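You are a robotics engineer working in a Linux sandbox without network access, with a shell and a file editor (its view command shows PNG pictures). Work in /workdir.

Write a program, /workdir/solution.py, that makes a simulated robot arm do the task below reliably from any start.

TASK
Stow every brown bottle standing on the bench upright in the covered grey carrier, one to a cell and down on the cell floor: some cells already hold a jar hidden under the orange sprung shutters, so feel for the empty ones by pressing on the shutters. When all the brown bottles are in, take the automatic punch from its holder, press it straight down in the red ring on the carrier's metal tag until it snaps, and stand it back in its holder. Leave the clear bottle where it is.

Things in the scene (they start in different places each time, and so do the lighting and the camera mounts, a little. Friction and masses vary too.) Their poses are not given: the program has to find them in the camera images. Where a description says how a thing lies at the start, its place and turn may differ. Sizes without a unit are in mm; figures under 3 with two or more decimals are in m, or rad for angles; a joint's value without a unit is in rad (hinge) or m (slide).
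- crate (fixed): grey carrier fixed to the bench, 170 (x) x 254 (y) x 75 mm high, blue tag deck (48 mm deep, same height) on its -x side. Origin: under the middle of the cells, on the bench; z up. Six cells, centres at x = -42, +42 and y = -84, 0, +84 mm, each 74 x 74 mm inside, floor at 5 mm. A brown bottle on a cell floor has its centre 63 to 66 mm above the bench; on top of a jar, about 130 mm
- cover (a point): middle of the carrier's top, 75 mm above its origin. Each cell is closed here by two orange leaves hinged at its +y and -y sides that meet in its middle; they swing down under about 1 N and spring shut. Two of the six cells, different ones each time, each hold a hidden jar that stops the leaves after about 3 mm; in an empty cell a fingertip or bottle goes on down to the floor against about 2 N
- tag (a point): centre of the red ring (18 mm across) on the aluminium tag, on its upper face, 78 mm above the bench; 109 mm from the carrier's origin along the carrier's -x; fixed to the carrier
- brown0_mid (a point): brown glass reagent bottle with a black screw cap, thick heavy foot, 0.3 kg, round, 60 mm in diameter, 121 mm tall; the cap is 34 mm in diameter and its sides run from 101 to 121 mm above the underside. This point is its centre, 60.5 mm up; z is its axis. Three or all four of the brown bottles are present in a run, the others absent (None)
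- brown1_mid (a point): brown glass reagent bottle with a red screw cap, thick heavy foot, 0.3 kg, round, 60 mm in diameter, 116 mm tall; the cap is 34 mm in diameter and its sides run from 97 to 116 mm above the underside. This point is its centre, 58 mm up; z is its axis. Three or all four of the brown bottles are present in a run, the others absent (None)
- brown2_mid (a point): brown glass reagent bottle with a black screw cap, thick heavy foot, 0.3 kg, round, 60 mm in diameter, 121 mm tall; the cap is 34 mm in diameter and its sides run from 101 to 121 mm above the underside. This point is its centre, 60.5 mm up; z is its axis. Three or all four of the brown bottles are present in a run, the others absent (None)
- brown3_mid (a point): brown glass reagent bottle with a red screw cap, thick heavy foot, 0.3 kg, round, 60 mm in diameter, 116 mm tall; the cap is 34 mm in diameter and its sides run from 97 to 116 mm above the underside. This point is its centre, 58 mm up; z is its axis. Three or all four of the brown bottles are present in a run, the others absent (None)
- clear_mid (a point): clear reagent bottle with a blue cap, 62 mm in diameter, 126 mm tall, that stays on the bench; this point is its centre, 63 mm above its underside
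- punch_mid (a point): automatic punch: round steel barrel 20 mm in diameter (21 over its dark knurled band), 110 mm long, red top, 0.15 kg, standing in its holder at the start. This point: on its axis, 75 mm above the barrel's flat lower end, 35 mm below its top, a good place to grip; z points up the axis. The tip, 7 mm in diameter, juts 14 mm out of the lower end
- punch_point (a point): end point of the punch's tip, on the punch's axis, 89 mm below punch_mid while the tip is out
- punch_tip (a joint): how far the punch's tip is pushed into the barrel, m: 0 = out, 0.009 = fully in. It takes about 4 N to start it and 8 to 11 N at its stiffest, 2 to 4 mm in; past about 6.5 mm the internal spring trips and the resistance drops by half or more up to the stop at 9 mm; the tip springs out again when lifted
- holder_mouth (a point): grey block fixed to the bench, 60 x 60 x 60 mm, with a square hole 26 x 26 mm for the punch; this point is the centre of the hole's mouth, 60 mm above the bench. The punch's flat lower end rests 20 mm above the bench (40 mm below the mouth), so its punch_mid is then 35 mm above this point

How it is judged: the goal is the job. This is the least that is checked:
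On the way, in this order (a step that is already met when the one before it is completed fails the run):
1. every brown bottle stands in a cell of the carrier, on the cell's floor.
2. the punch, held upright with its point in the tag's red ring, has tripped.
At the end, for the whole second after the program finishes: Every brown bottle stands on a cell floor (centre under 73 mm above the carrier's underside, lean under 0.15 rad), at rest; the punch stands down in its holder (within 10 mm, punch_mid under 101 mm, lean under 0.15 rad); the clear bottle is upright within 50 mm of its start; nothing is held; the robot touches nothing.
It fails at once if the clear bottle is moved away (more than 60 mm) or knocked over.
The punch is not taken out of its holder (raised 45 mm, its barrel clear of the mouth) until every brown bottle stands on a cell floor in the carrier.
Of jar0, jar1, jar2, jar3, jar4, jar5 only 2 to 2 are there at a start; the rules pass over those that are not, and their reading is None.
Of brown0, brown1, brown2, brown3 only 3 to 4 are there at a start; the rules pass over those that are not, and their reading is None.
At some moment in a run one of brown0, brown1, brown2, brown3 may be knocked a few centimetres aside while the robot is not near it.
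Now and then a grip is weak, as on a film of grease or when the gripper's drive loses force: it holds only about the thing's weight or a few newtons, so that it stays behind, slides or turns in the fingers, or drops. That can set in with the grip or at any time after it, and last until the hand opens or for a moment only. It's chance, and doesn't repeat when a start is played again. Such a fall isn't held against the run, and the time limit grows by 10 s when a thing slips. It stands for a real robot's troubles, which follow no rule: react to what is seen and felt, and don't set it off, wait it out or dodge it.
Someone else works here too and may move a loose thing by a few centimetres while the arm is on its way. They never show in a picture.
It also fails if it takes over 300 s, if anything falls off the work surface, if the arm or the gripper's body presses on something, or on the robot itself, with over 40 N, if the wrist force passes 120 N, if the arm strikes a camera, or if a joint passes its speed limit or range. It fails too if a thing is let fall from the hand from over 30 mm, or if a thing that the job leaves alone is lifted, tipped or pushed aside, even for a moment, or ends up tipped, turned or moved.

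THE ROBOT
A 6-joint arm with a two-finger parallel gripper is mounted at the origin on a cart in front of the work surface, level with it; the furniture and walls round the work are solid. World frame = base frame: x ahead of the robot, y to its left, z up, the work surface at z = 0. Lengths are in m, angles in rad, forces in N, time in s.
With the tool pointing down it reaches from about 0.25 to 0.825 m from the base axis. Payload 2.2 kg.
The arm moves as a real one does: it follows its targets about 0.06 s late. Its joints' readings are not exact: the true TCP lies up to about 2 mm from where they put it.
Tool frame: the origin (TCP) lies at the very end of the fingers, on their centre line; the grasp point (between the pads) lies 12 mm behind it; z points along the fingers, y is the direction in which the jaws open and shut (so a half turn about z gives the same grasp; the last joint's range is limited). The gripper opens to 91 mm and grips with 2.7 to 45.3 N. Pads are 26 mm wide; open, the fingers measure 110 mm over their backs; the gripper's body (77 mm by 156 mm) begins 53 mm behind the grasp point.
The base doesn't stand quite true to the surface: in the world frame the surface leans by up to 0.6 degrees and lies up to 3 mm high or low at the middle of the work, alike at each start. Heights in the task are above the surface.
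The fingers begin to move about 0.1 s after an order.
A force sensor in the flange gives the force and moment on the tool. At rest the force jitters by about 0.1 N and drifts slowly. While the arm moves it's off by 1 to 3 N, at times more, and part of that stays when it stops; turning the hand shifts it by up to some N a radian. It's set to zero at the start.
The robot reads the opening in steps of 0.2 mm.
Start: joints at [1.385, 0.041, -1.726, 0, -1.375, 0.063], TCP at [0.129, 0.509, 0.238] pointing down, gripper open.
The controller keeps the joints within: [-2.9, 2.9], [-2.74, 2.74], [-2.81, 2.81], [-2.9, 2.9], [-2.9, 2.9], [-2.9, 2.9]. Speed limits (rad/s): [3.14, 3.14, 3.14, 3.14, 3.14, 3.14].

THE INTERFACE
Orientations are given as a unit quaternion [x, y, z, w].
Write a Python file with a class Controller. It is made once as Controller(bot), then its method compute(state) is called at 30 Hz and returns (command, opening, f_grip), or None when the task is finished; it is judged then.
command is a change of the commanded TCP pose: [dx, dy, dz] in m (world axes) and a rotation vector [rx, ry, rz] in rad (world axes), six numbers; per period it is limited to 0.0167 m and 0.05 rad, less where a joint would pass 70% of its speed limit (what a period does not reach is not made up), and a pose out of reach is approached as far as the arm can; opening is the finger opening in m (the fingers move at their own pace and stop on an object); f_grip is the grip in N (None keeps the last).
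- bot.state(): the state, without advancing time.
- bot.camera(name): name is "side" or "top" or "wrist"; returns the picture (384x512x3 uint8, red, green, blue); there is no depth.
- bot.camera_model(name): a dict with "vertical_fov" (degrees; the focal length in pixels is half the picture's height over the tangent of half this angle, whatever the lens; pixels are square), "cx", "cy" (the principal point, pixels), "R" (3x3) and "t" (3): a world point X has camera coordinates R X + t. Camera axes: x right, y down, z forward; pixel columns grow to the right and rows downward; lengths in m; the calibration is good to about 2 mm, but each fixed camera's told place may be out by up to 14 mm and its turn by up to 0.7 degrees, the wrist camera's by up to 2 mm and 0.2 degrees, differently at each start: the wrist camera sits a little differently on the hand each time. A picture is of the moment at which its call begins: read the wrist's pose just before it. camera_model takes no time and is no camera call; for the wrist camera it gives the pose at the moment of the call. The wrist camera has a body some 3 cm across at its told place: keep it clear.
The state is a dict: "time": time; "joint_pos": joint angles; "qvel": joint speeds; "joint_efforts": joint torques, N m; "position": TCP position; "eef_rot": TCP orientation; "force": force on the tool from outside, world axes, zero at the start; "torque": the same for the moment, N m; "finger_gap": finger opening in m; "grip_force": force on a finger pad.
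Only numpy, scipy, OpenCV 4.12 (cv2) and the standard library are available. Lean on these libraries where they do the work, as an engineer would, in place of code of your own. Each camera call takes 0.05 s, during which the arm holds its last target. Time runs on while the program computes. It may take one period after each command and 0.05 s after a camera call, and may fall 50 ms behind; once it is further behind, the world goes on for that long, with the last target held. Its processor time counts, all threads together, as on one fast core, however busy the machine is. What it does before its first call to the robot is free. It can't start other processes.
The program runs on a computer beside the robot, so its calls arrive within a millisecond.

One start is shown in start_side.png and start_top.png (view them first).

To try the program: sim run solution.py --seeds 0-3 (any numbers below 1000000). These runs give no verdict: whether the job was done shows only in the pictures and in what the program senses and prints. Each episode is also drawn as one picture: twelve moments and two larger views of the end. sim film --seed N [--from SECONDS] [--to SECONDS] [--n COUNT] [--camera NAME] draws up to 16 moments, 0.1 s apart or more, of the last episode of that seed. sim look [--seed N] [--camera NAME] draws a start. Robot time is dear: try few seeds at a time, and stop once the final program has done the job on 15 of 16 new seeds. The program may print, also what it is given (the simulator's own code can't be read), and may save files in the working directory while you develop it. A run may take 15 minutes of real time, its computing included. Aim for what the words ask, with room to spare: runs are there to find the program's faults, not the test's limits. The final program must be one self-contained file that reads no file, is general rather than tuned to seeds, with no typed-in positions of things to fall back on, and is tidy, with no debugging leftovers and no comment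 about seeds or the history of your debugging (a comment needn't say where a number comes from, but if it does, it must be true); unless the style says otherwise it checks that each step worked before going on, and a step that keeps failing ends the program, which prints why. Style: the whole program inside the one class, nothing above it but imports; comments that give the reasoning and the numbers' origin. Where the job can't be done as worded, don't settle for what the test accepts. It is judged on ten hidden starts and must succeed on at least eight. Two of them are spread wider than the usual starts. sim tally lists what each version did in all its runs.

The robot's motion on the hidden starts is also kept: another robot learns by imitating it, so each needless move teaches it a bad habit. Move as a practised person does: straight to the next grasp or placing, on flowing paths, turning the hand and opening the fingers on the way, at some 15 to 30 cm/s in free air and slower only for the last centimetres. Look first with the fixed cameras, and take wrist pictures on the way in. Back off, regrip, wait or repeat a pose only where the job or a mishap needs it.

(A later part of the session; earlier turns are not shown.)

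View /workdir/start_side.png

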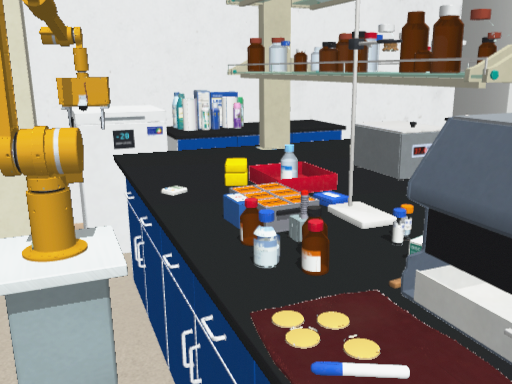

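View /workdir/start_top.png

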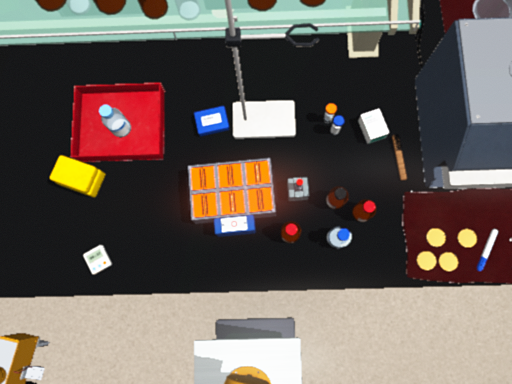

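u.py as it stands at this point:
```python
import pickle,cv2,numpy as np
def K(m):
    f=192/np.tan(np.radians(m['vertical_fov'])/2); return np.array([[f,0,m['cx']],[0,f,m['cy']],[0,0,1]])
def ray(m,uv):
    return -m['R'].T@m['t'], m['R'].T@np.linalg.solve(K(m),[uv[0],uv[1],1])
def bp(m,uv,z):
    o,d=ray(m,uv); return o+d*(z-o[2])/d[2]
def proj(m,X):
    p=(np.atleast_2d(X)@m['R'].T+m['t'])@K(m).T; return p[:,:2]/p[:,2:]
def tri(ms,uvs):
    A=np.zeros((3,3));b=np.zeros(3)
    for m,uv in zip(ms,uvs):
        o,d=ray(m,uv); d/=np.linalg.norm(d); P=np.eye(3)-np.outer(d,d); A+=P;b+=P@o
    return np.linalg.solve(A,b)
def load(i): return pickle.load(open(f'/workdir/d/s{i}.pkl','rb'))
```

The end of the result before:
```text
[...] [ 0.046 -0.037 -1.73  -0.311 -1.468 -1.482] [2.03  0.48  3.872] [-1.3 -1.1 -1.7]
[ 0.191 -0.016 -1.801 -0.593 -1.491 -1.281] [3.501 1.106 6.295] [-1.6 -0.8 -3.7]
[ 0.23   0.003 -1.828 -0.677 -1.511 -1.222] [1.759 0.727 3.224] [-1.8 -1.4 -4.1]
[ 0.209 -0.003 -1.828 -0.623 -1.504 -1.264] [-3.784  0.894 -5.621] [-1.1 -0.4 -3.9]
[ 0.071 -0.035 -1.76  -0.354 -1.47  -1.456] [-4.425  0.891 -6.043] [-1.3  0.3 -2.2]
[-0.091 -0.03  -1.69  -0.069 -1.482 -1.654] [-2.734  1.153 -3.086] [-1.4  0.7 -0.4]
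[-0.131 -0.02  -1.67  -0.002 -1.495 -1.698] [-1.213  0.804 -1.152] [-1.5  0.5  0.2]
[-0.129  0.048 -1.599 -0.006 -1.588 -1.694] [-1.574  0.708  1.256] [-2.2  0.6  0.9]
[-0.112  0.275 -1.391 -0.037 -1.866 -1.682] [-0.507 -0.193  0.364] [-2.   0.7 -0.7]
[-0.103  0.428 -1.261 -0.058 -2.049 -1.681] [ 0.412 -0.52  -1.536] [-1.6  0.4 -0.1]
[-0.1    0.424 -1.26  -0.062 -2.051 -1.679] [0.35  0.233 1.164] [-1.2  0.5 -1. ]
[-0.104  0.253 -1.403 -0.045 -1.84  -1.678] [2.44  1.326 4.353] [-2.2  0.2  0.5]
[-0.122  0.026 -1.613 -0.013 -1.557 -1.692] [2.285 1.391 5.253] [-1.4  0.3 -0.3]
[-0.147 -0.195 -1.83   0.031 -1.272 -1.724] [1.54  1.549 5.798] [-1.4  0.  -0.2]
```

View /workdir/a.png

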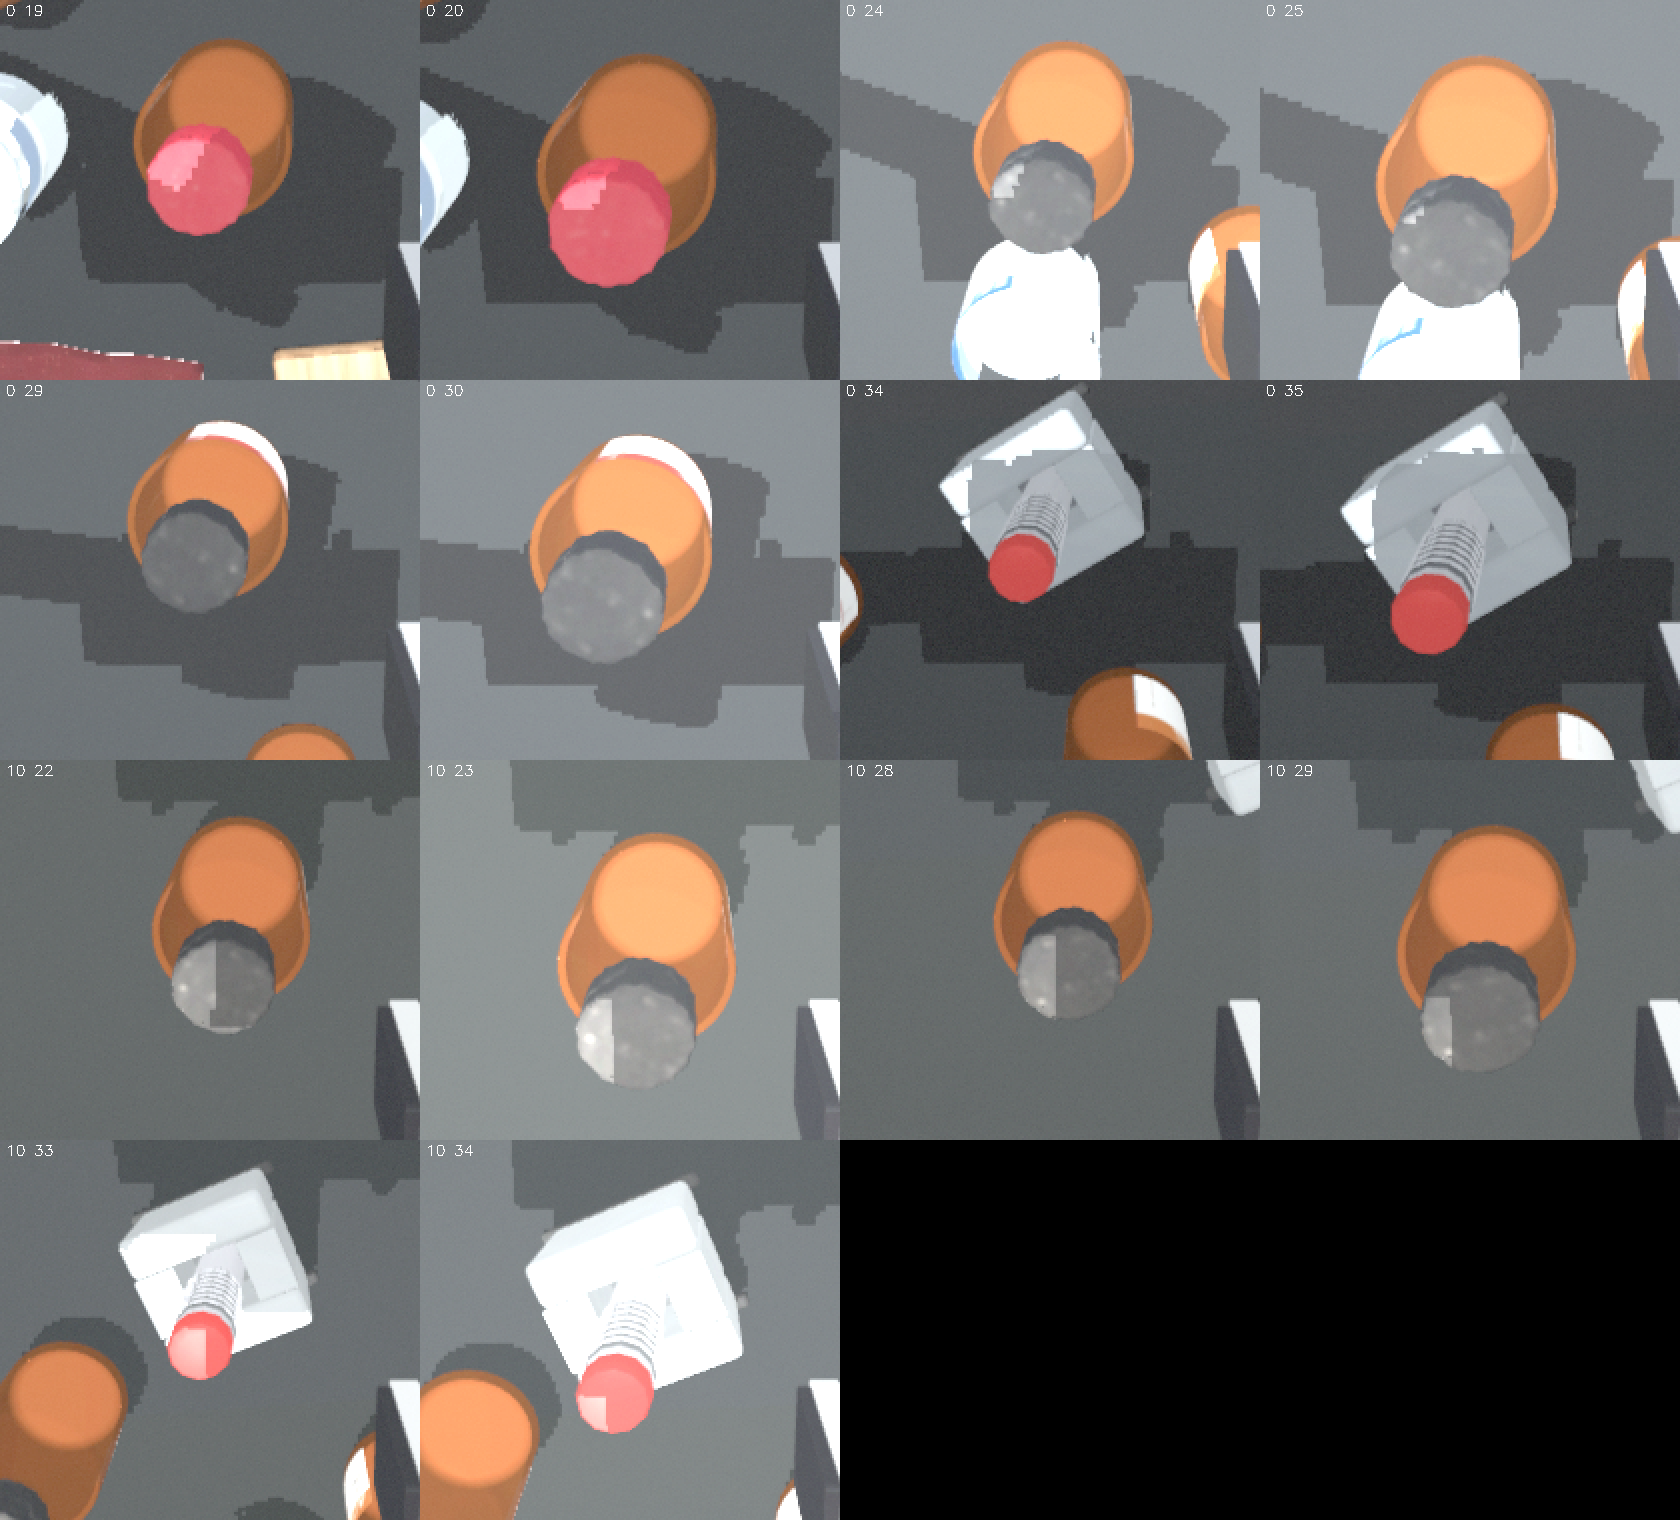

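```bash
cd /workdir; cat > t1.py <<'E'
from u import *
from scipy.optimize import least_squares
import time
np.set_printoptions(suppress=True,precision=2,linewidth=200)
def masks(im):
    r,g,b=im.astype('f4').transpose(2,0,1); c=r-b
    return dict(brown=(c>14)&(c>.5*r)&(g-b>0.08*c)&(g-b<0.5*c),
      red=(c>25)&(r>1.7*g)&(g-b<0.06*c),
      orange=(r>90)&(c>0.35*r)&(g-b>0.2*c))
def bps(m,uv,z):
    d=np.c_[uv,np.ones(len(uv))]@np.linalg.inv(K(m)).T@m['R']; o=-m['R'].T@m['t']
    return o+d*((z-o[2])/d[:,2])[:,None]
def edge(mask):
    m=mask.astype('i1')
    y,x=np.nonzero(m[:,1:]!=m[:,:-1]); y2,x2=np.nonzero(m[1:]!=m[:-1])
    return np.r_[np.c_[x+.5,y],np.c_[x2,y2+.5]]
def cres(q,m,uv):
    P=bps(m,uv,q[2]+.075)[:,:2]-q[:2]; c,s=np.cos(q[3]),np.sin(q[3]); L=P@np.array([[c,-s],[s,c]])
    ex=np.abs(np.abs(L[:,0])-.042)-q[4]; ey=np.abs(L[:,1]-.084*np.clip(np.round(L[:,1]/.084),-1,1))-q[5]
    return np.maximum(ex,ey)
if __name__=='__main__':
  for s,q0,ids in [(0,[.667,.144,0,-.24,.036,.035],[5,6,7,8,9,10,37,38,39]),(10,[.51,.18,0,-.12,.036,.035],[4,5,6,7,8,36,37,38])]:
    log,pics=pickle.load(open(f'd/p{s}.pkl','rb'))
    q=np.array(q0)
    for i in [6]+ids:
        _,m,st,im=pics[i]; M=masks(im); o=cv2.morphologyEx(M['orange'].astype('u1'),cv2.MORPH_CLOSE,np.ones((3,3)))
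        uv=edge(o); t=time.time()
        for gate,sc,n in [(.02,.004,4),(.008,.002,4),(.003,.0007,6)]:
            u=uv[np.abs(cres(q,m,uv))<gate][::2]
            f=least_squares(lambda a:cres(np.r_[a,q[n:]],m,u),q[:n],loss='cauchy',f_scale=sc); q[:n]=f.x
        tag=q[:2]-.109*np.array([np.cos(q[3]),np.sin(q[3])])
        y,x=np.nonzero(M['red']); P=bps(m,np.c_[x,y],q[2]+.078)[:,:2]; P=P[np.linalg.norm(P-tag,axis=1)<.014]
        print(s,i,q*1000,len(u),np.median(np.abs(f.fun))*1000,(P.mean(0)-tag)*1000,len(P),round(time.time()-t,3))
    ims=[]
    for i in ([6,8,14,25,30,35] if s==0 else [5,7,13,23,34,38]):
        im=pics[i][3]; M=masks(im); o=im//3; o[M['orange']]=(255,255,0); o[M['brown']]=(160,90,0); o[M['red']]=(255,0,0); ims.append(o[:,:,::-1])
    cv2.imwrite(f'a{s}.png',np.vstack([np.hstack(ims[:3]),np.hstack(ims[3:])]))
  cv2.imwrite('a.png',np.vstack([cv2.imread('a0.png'),cv2.imread('a10.png')]))
E
python3 t1.py
```

View /workdir/a.png

```text
0 6 [ 666.19  145.78   -0.92 -216.55   35.15   35.01] 893 0.22160281211438398 [ 0.16 -0.52] 111 0.042
0 5 [ 665.76  144.87   -1.67 -217.06   35.42   34.92] 748 0.2747770141940421 [nan nan] 0 0.028
0 6 [ 666.14  145.81   -0.86 -216.54   35.12   35.  ] 895 0.24123059230053007 [ 0.21 -0.52] 111 0.026
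0 7 [ 666.78  146.62   -0.13 -216.88   35.14   35.12] 1053 0.20654966836904792 [-0.45 -0.19] 127 0.024
0 8 [ 666.79  146.68   -0.07 -216.93   35.1    35.14] 1073 0.20278216400124172 [-0.14 -0.39] 129 0.027
0 9 [ 667.    146.85    0.26 -217.67   35.03   35.15] 983 0.19587383552244902 [-0.28  0.  ] 138 0.027
0 10 [ 667.67  147.15    0.21 -218.16   35.14   35.16] 598 0.16744737584474534 [nan nan] 0 0.023
0 37 [ 667.17  146.64   -0.65 -216.97   35.19   35.21] 801 0.18387151427439602 [-0.01  0.54] 155 0.022
0 38 [ 666.72  146.11   -1.02 -216.75   35.1    35.17] 1050 0.2167394728765995 [ 0.02 -0.2 ] 117 0.025
0 39 [ 666.97  145.96   -0.93 -216.71   35.12   35.1 ] 1166 0.2122167116489701 [-0.02 -0.18] 224 0.028
10 6 [ 511.51  174.43   -1.9  -160.07   35.15   35.18] 1012 0.22184410584773911 [-0.38  0.08] 93 0.04
10 4 [ 510.72  173.11   -2.71 -159.3    35.24   34.97] 727 0.2459952011417063 [ 0.14 -0.61] 65 0.025
10 5 [ 511.08  174.15   -1.82 -160.14   35.08   35.02] 949 0.23612538749158418 [ 0.34 -0.07] 75 0.026
10 6 [ 511.5   174.43   -1.9  -160.1    35.15   35.18] 1014 0.22646266538149315 [-0.37  0.08] 93 0.024
10 7 [ 511.71  174.65   -1.86 -159.42   35.13   35.18] 949 0.21041480765965348 [-0.46  0.02] 115 0.025
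10 8 [ 512.36  175.37   -0.91 -160.45   35.1    35.3 ] 605 0.20035312276545092 [-0.56 -6.18] 64 0.022
10 36 [ 512.13  174.83   -2.35 -160.52   35.14   35.23] 719 0.19953212250099772 [-0.38  0.24] 163 0.023
10 37 [ 511.56  174.     -2.63 -159.6    35.12   35.08] 1000 0.21639473406536228 [-0.23  1.06] 113 0.027
10 38 [ 511.67  173.67   -2.51 -159.52   35.11   35.14] 1157 0.20206572198630535 [0.25 0.38] 203 0.031
/workdir/t1.py:33: RuntimeWarning: Mean of empty slice.
  print(s,i,q*1000,len(u),np.median(np.abs(f.fun))*1000,(P.mean(0)-tag)*1000,len(P),round(time.time()-t,3))
numpy/_core/_methods.py:136: RuntimeWarning: invalid value encountered in divide
  ret = um.true_divide(
```

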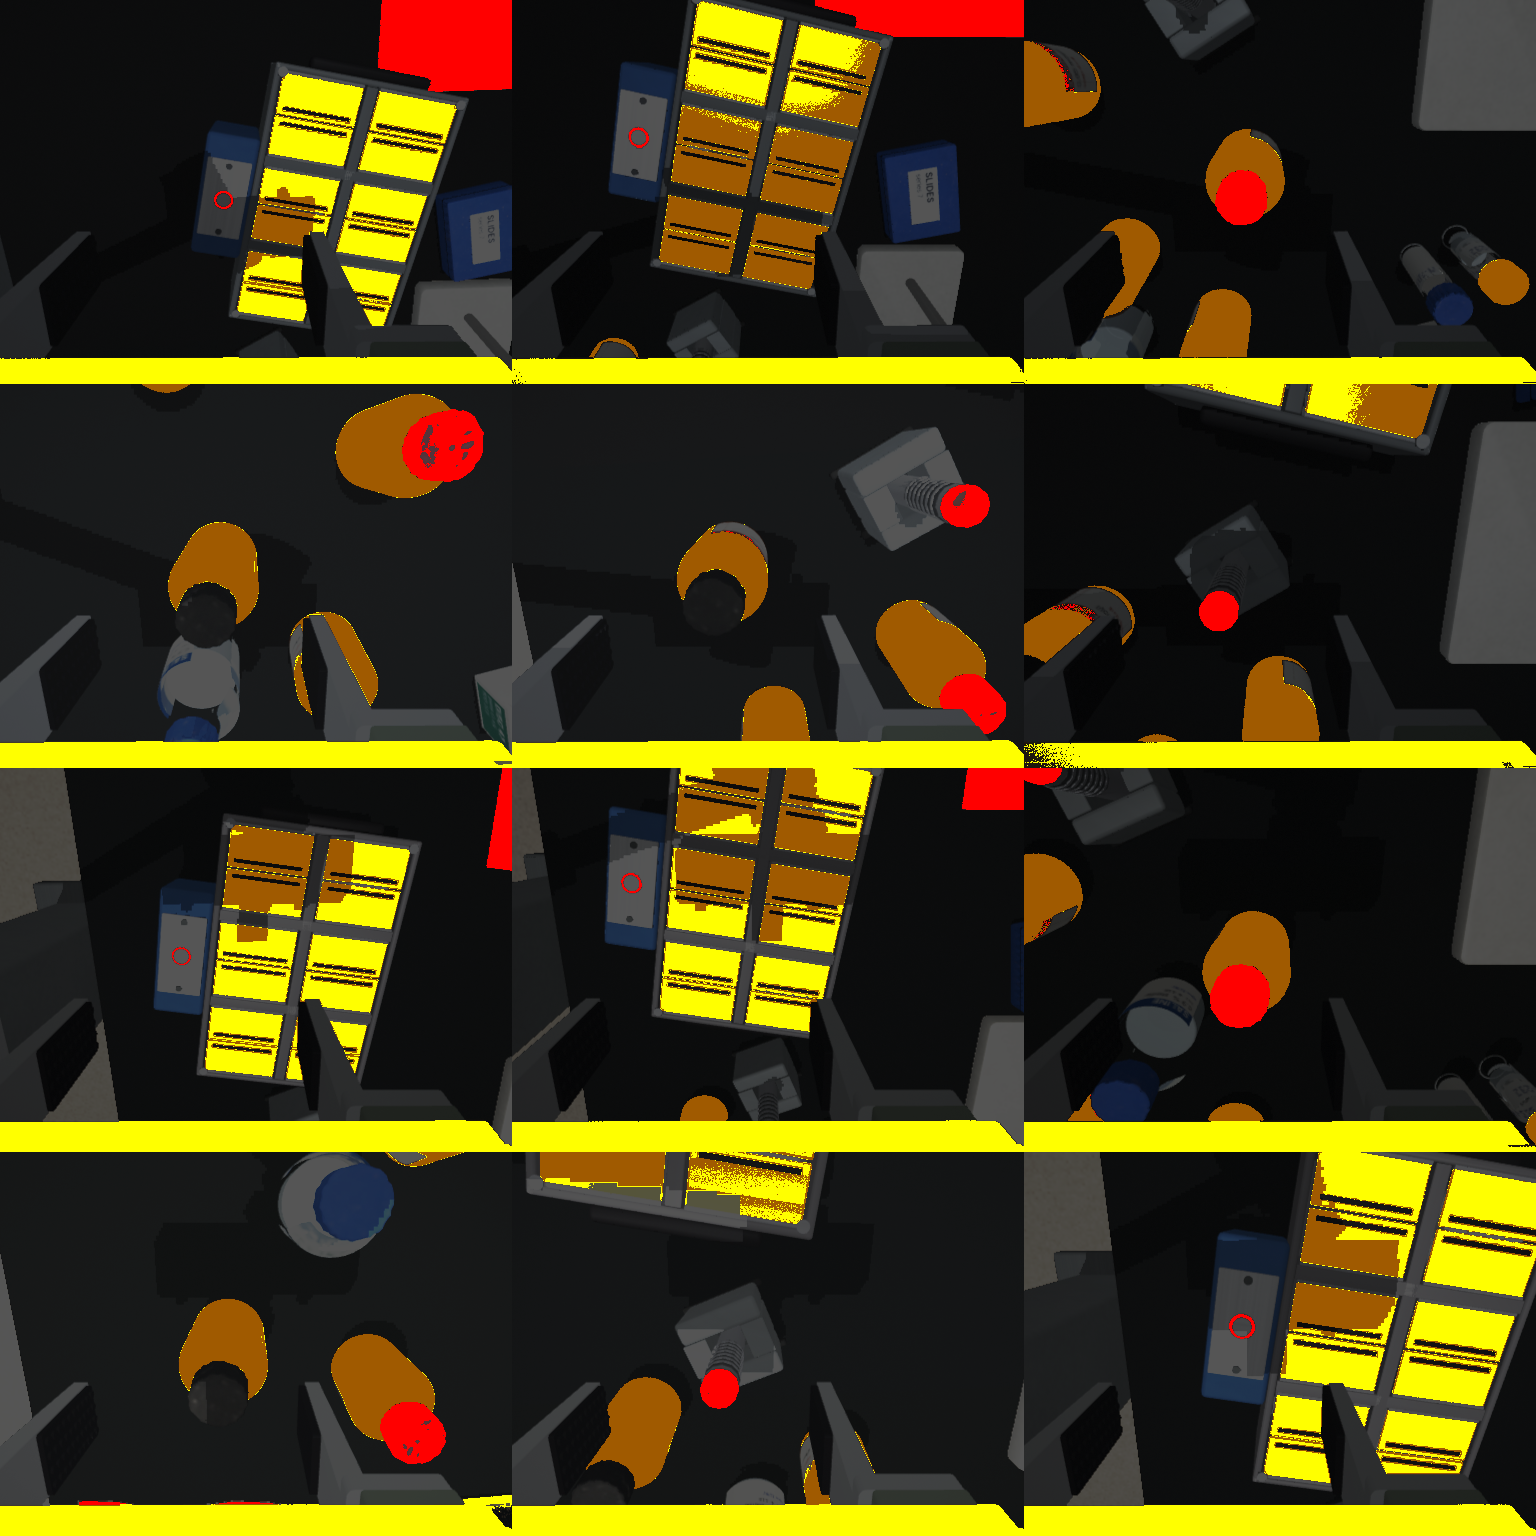

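```bash
cd /workdir; cat > t2.py <<'E'
from t1 import *
A=np.linspace(0,2*np.pi,24,endpoint=False); C=np.c_[np.cos(A),np.sin(A),0*A]
def hull(m,p,rings):
    X=np.vstack([p+C*r+[0,0,h] for r,h in rings]); return cv2.convexHull(proj(m,X).astype('f4'),returnPoints=False)[:,0],proj(m,X)
def sd(m,p,rings,uv):
    i,P=hull(m,p,rings); P=P[i]; e=np.roll(P,-1,0)-P; n=np.c_[e[:,1],-e[:,0]]/np.linalg.norm(e,axis=1)[:,None]
    return (uv@n.T-(n*P).sum(1)).max(1)
def bres(m,p,sh,uv):
    r,hs,c0,rc,top=sh
    return np.maximum(sd(m,p,[(r,0.002),(r,hs),(.014,c0)],uv),-sd(m,p,[(rc,c0),(rc,top)],uv))
for s,bs in [(0,[(.634,-.198,.116,[11,12,13,14,15]),(.606,-.362,.116,[17,18,19,20]),(.517,-.283,.121,[22,23,24,25]),(.481,-.129,.121,[27,28,29,30])]),(10,[(.606,-.15,.116,[10,11,12,13]),(.5825,-.336,.116,[15,16,17,18]),(.468,-.307,.121,[20,21,22,23]),(.44,-.105,.121,[26,27,28,29])])]:
    log,pics=pickle.load(open(f'd/p{s}.pkl','rb'))
    for x,y,top,ids in bs:
        V=[(pics[i][1],edge(cv2.medianBlur(masks(pics[i][3])['brown'].astype('u1'),3))) for i in ids]
        q=np.array([x,y,0,.03,.072,top-.02,.017,top])
        for gate,sc,n in [(25,5,2),(8,2,3),(3,.7,7)]:
            U=[(m,uv[np.abs(bres(m,q[:3],q[3:],uv))<gate]) for m,uv in V]
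            f=least_squares(lambda a:np.concatenate([bres(m,np.r_[a,q[n:]][:3],np.r_[a,q[n:]][3:],uv) for m,uv in U]),q[:n],loss='cauchy',f_scale=sc,x_scale=.001); q[:n]=f.x
        print(s,q*1000,np.median(np.abs(f.fun)))
        for (m,uv) in U:
            f=least_squares(lambda a:bres(m,np.r_[a,-.001],[.03,.072,top-.02,.017,top],uv),q[:2],loss='cauchy',f_scale=.7,x_scale=.001); print('    ',(f.x-q[:2])*1000,len(uv))
    x,y,ids={0:(.608,-.073,[10,11,12,32,33,34,35,36,37]),10:(.523,-.032,[8,9,10,31,32,33,34,35])}[s]
    V=[(pics[i][1],edge(cv2.medianBlur(masks(pics[i][3])['red'].astype('u1'),3))) for i in ids]
    q=np.array([x,y,.13,.01,.008])
    R=lambda q,m,uv: sd(m,q[:3],[(q[3],0),(q[3],-q[4])],uv)
    for gate,sc,n in [(25,5,2),(8,2,3),(3,.7,5)]:
        U=[(m,uv[np.abs(R(q,m,uv))<gate]) for m,uv in V]
        f=least_squares(lambda a:np.concatenate([R(np.r_[a,q[n:]],m,uv) for m,uv in U]),q[:n],loss='cauchy',f_scale=sc,x_scale=.001); q[:n]=f.x
    print('punch',q*1000,np.median(np.abs(f.fun)))
E
python3 t2.py
```

```text
0 [ 636.56 -200.54    2.33   30.17   69.17   94.38   16.09  116.  ] 0.5322930095718696
     [-1.51 -1.73] 268
     [-0.42 -0.89] 295
     [-0.14 -0.54] 320
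     [-0.12 -0.93] 348
     [-0.13 -1.12] 373
0 [ 604.   -366.81    1.62   29.94   71.08  100.02   16.87  116.  ] 0.4589682628722471
     [-0.6  -1.14] 326
     [-0.3  -0.53] 354
     [-0.26 -0.87] 404
     [-0.13 -1.07] 440
0 [ 515.97 -288.92   -3.4    30.11   78.61  112.4    16.61  121.  ] 0.45046443818814197
     [-0.61 -1.93] 336
     [-0.52 -2.14] 344
     [-0.43 -2.43] 393
     [-0.23  0.07] 434
0 [ 477.99 -128.85   -2.7    29.43   81.89  107.83   17.01  121.  ] 0.3794672682750502
     [-0.74 -0.92] 384
     [-0.71 -1.38] 302
     [-0.63 -1.57] 325
     [-0.52 -1.75] 350
punch [602.73 -72.37 130.16   9.85   7.63] 0.3561121518102963
10 [ 610.37 -159.08   -2.14   29.98   72.34  101.36   16.95  116.  ] 0.4569219865430014
     [-0.15 -0.15] 322
     [-0.01  0.21] 342
     [ 0.08 -0.13] 396
     [ 0.18 -0.31] 434
10 [ 590.57 -349.55   -1.8    30.08   72.04  102.78   16.67  116.  ] 0.27851945577825177
     [-0.54  0.01] 306
     [-0.02  0.34] 334
     [0.11 0.07] 384
     [0.14 0.01] 411
10 [ 472.99 -319.51   -3.7    29.89   78.95  111.2    16.2   121.  ] 0.4473108365544647
     [-0.33 -1.46] 328
     [-0.34 -1.71] 336
     [-0.3  -2.31] 386
     [-0.34 -2.46] 427
10 [ 444.93 -115.17   -3.9    30.16   75.23  110.11   18.17  121.  ] 0.6720445704866052
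     [ 0.   -0.12] 335
     [-0.08 -0.08] 342
     [-0.03 -0.35] 373
     [-0.06 -0.56] 402
punch [523.81 -37.33 129.28   9.75   8.31] 0.33275533633160137
```

```bash
cd /workdir; cat > t3.py <<'E'
exec(open('t2.py').read().split('for s,bs')[0])
D={s:pickle.load(open(f'd/p{s}.pkl','rb'))[1] for s in (0,10)}
for top,bs in [(.116,[(0,.6365,-.2005,[11,12,13,14,15]),(0,.604,-.367,[17,18,19,20]),(10,.610,-.159,[10,11,12,13]),(10,.5905,-.3495,[15,16,17,18])]),(.121,[(0,.516,-.289,[22,23,24,25]),(0,.478,-.129,[27,28,29,30]),(10,.473,-.3195,[20,21,22,23]),(10,.445,-.115,[26,27,28,29])])]:
    q=np.r_[[.03,.074,top-.015,.017],np.ravel([(b[1],b[2],-.001) for b in bs])]
    V=[(k,D[b[0]][i][1],edge(cv2.medianBlur(masks(D[b[0]][i][3])['brown'].astype('u1'),3))) for k,b in enumerate(bs) for i in b[3]]
    R=lambda q,k,m,uv:bres(m,q[4+3*k:7+3*k],[*q[:4],top],uv)
    for gate,sc in [(6,2),(3,.7),(2,.5)]:
        U=[(k,m,uv[np.abs(R(q,k,m,uv))<gate]) for k,m,uv in V]
        f=least_squares(lambda a:np.concatenate([R(a,*u) for u in U]),q,loss='cauchy',f_scale=sc,x_scale=.001); q=f.x
    print(q*1000,np.median(np.abs(f.fun)))
    ims=[]
    for j in [3,4,8,12,16 if len(V)>16 else 15]:
        k,m,uv=V[j]; im=[D[b[0]][i][3] for b in bs for i in b[3]][j]; im=cv2.resize((255*np.clip(im/160.,0,1)**.7).astype('u1')[110:260,140:290,::-1],None,fx=2.6,fy=2.6)
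        p=q[4+3*k:7+3*k]
        for rings in [[(q[0],.002),(q[0],q[1]),(.014,q[2])],[(q[3],q[2]),(q[3],top)]]:
            i,P=hull(m,p,rings); cv2.polylines(im,[np.int32(((P[i]-[140,110]+.5)*2.6-.5)*16)],True,(0,255,0),1,16,4)
        ims.append(im)
    cv2.imwrite(f'a{int(top*1000)}.png',np.hstack(ims))
cv2.imwrite('a.png',np.vstack([cv2.imread('a116.png'),cv2.imread('a121.png')]))
E
python3 t3.py
cat > kin.py <<'E'
from u import *
from scipy.spatial.transform import Rotation as Rot
from scipy.optimize import least_squares
np.set_printoptions(suppress=True,precision=4,linewidth=200)
log=pickle.load(open('d/p0.pkl','rb'))[0][::8]
Q=np.array([l['joint_pos'] for l in log]);P=np.array([l['position'] for l in log]);RR=Rot.from_quat([l['eef_rot'] for l in log])
import itertools
best=[]
for sg in itertools.product([1,-1],repeat=5):
    R=Rot.from_euler('z',Q[:,:1])*Rot.from_euler('y',(sg[0]*Q[:,1]+sg[1]*Q[:,2])[:,None])*Rot.from_euler('z',sg[2]*Q[:,3:4])*Rot.from_euler('y',sg[3]*Q[:,4:5])*Rot.from_euler('z',sg[4]*Q[:,5:6])
    E=R.inv()*RR; best.append(((E*E.mean().inv()).magnitude().max(),sg,E.mean().as_rotvec()))
best.sort(key=lambda a:a[0]); print(best[:2]); sg=best[0][1]
R1=Rot.from_euler('z',Q[:,:1]);R2=R1*Rot.from_euler('y',sg[0]*Q[:,1:2]);R3=R2*Rot.from_euler('y',sg[1]*Q[:,2:3])
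A=np.concatenate([np.tile([0,0,1.],(len(Q),1))[:,:,None],R2.as_matrix(),R3.as_matrix()[:,:,[0,2]],RR.as_matrix()[:,:,2:]],2).reshape(-1,7)
x=np.linalg.lstsq(A,P.ravel(),rcond=None)[0]; print(x,np.abs(A@x-P.ravel()).max())
E
python3 kin.py
```

View /workdir/a.png

```text
[  30.19   72.03  100.97   16.74  636.58 -200.57   -1.31  603.83 -367.41   -1.37  610.32 -159.45   -3.37  590.49 -349.96   -2.18] 0.43540303257257307
[  29.97   82.09  115.38   17.25  515.79 -289.4    -6.66  478.03 -128.85   -5.82  472.78 -320.5    -8.37  445.14 -114.44   -8.9 ] 0.4723324617140179
[(np.float64(8.30891350005123e-16), (1, -1, 1, -1, 1), array([0.    , 0.    , 3.1416])), (np.float64(0.5252230946413887), (-1, 1, -1, -1, -1), array([-2.8256, -0.0086, -0.009 ]))]
[ 0.2473  0.0069 -0.0322  0.3907 -0.0019  0.5109  0.2998] 0.024892049327915944
```

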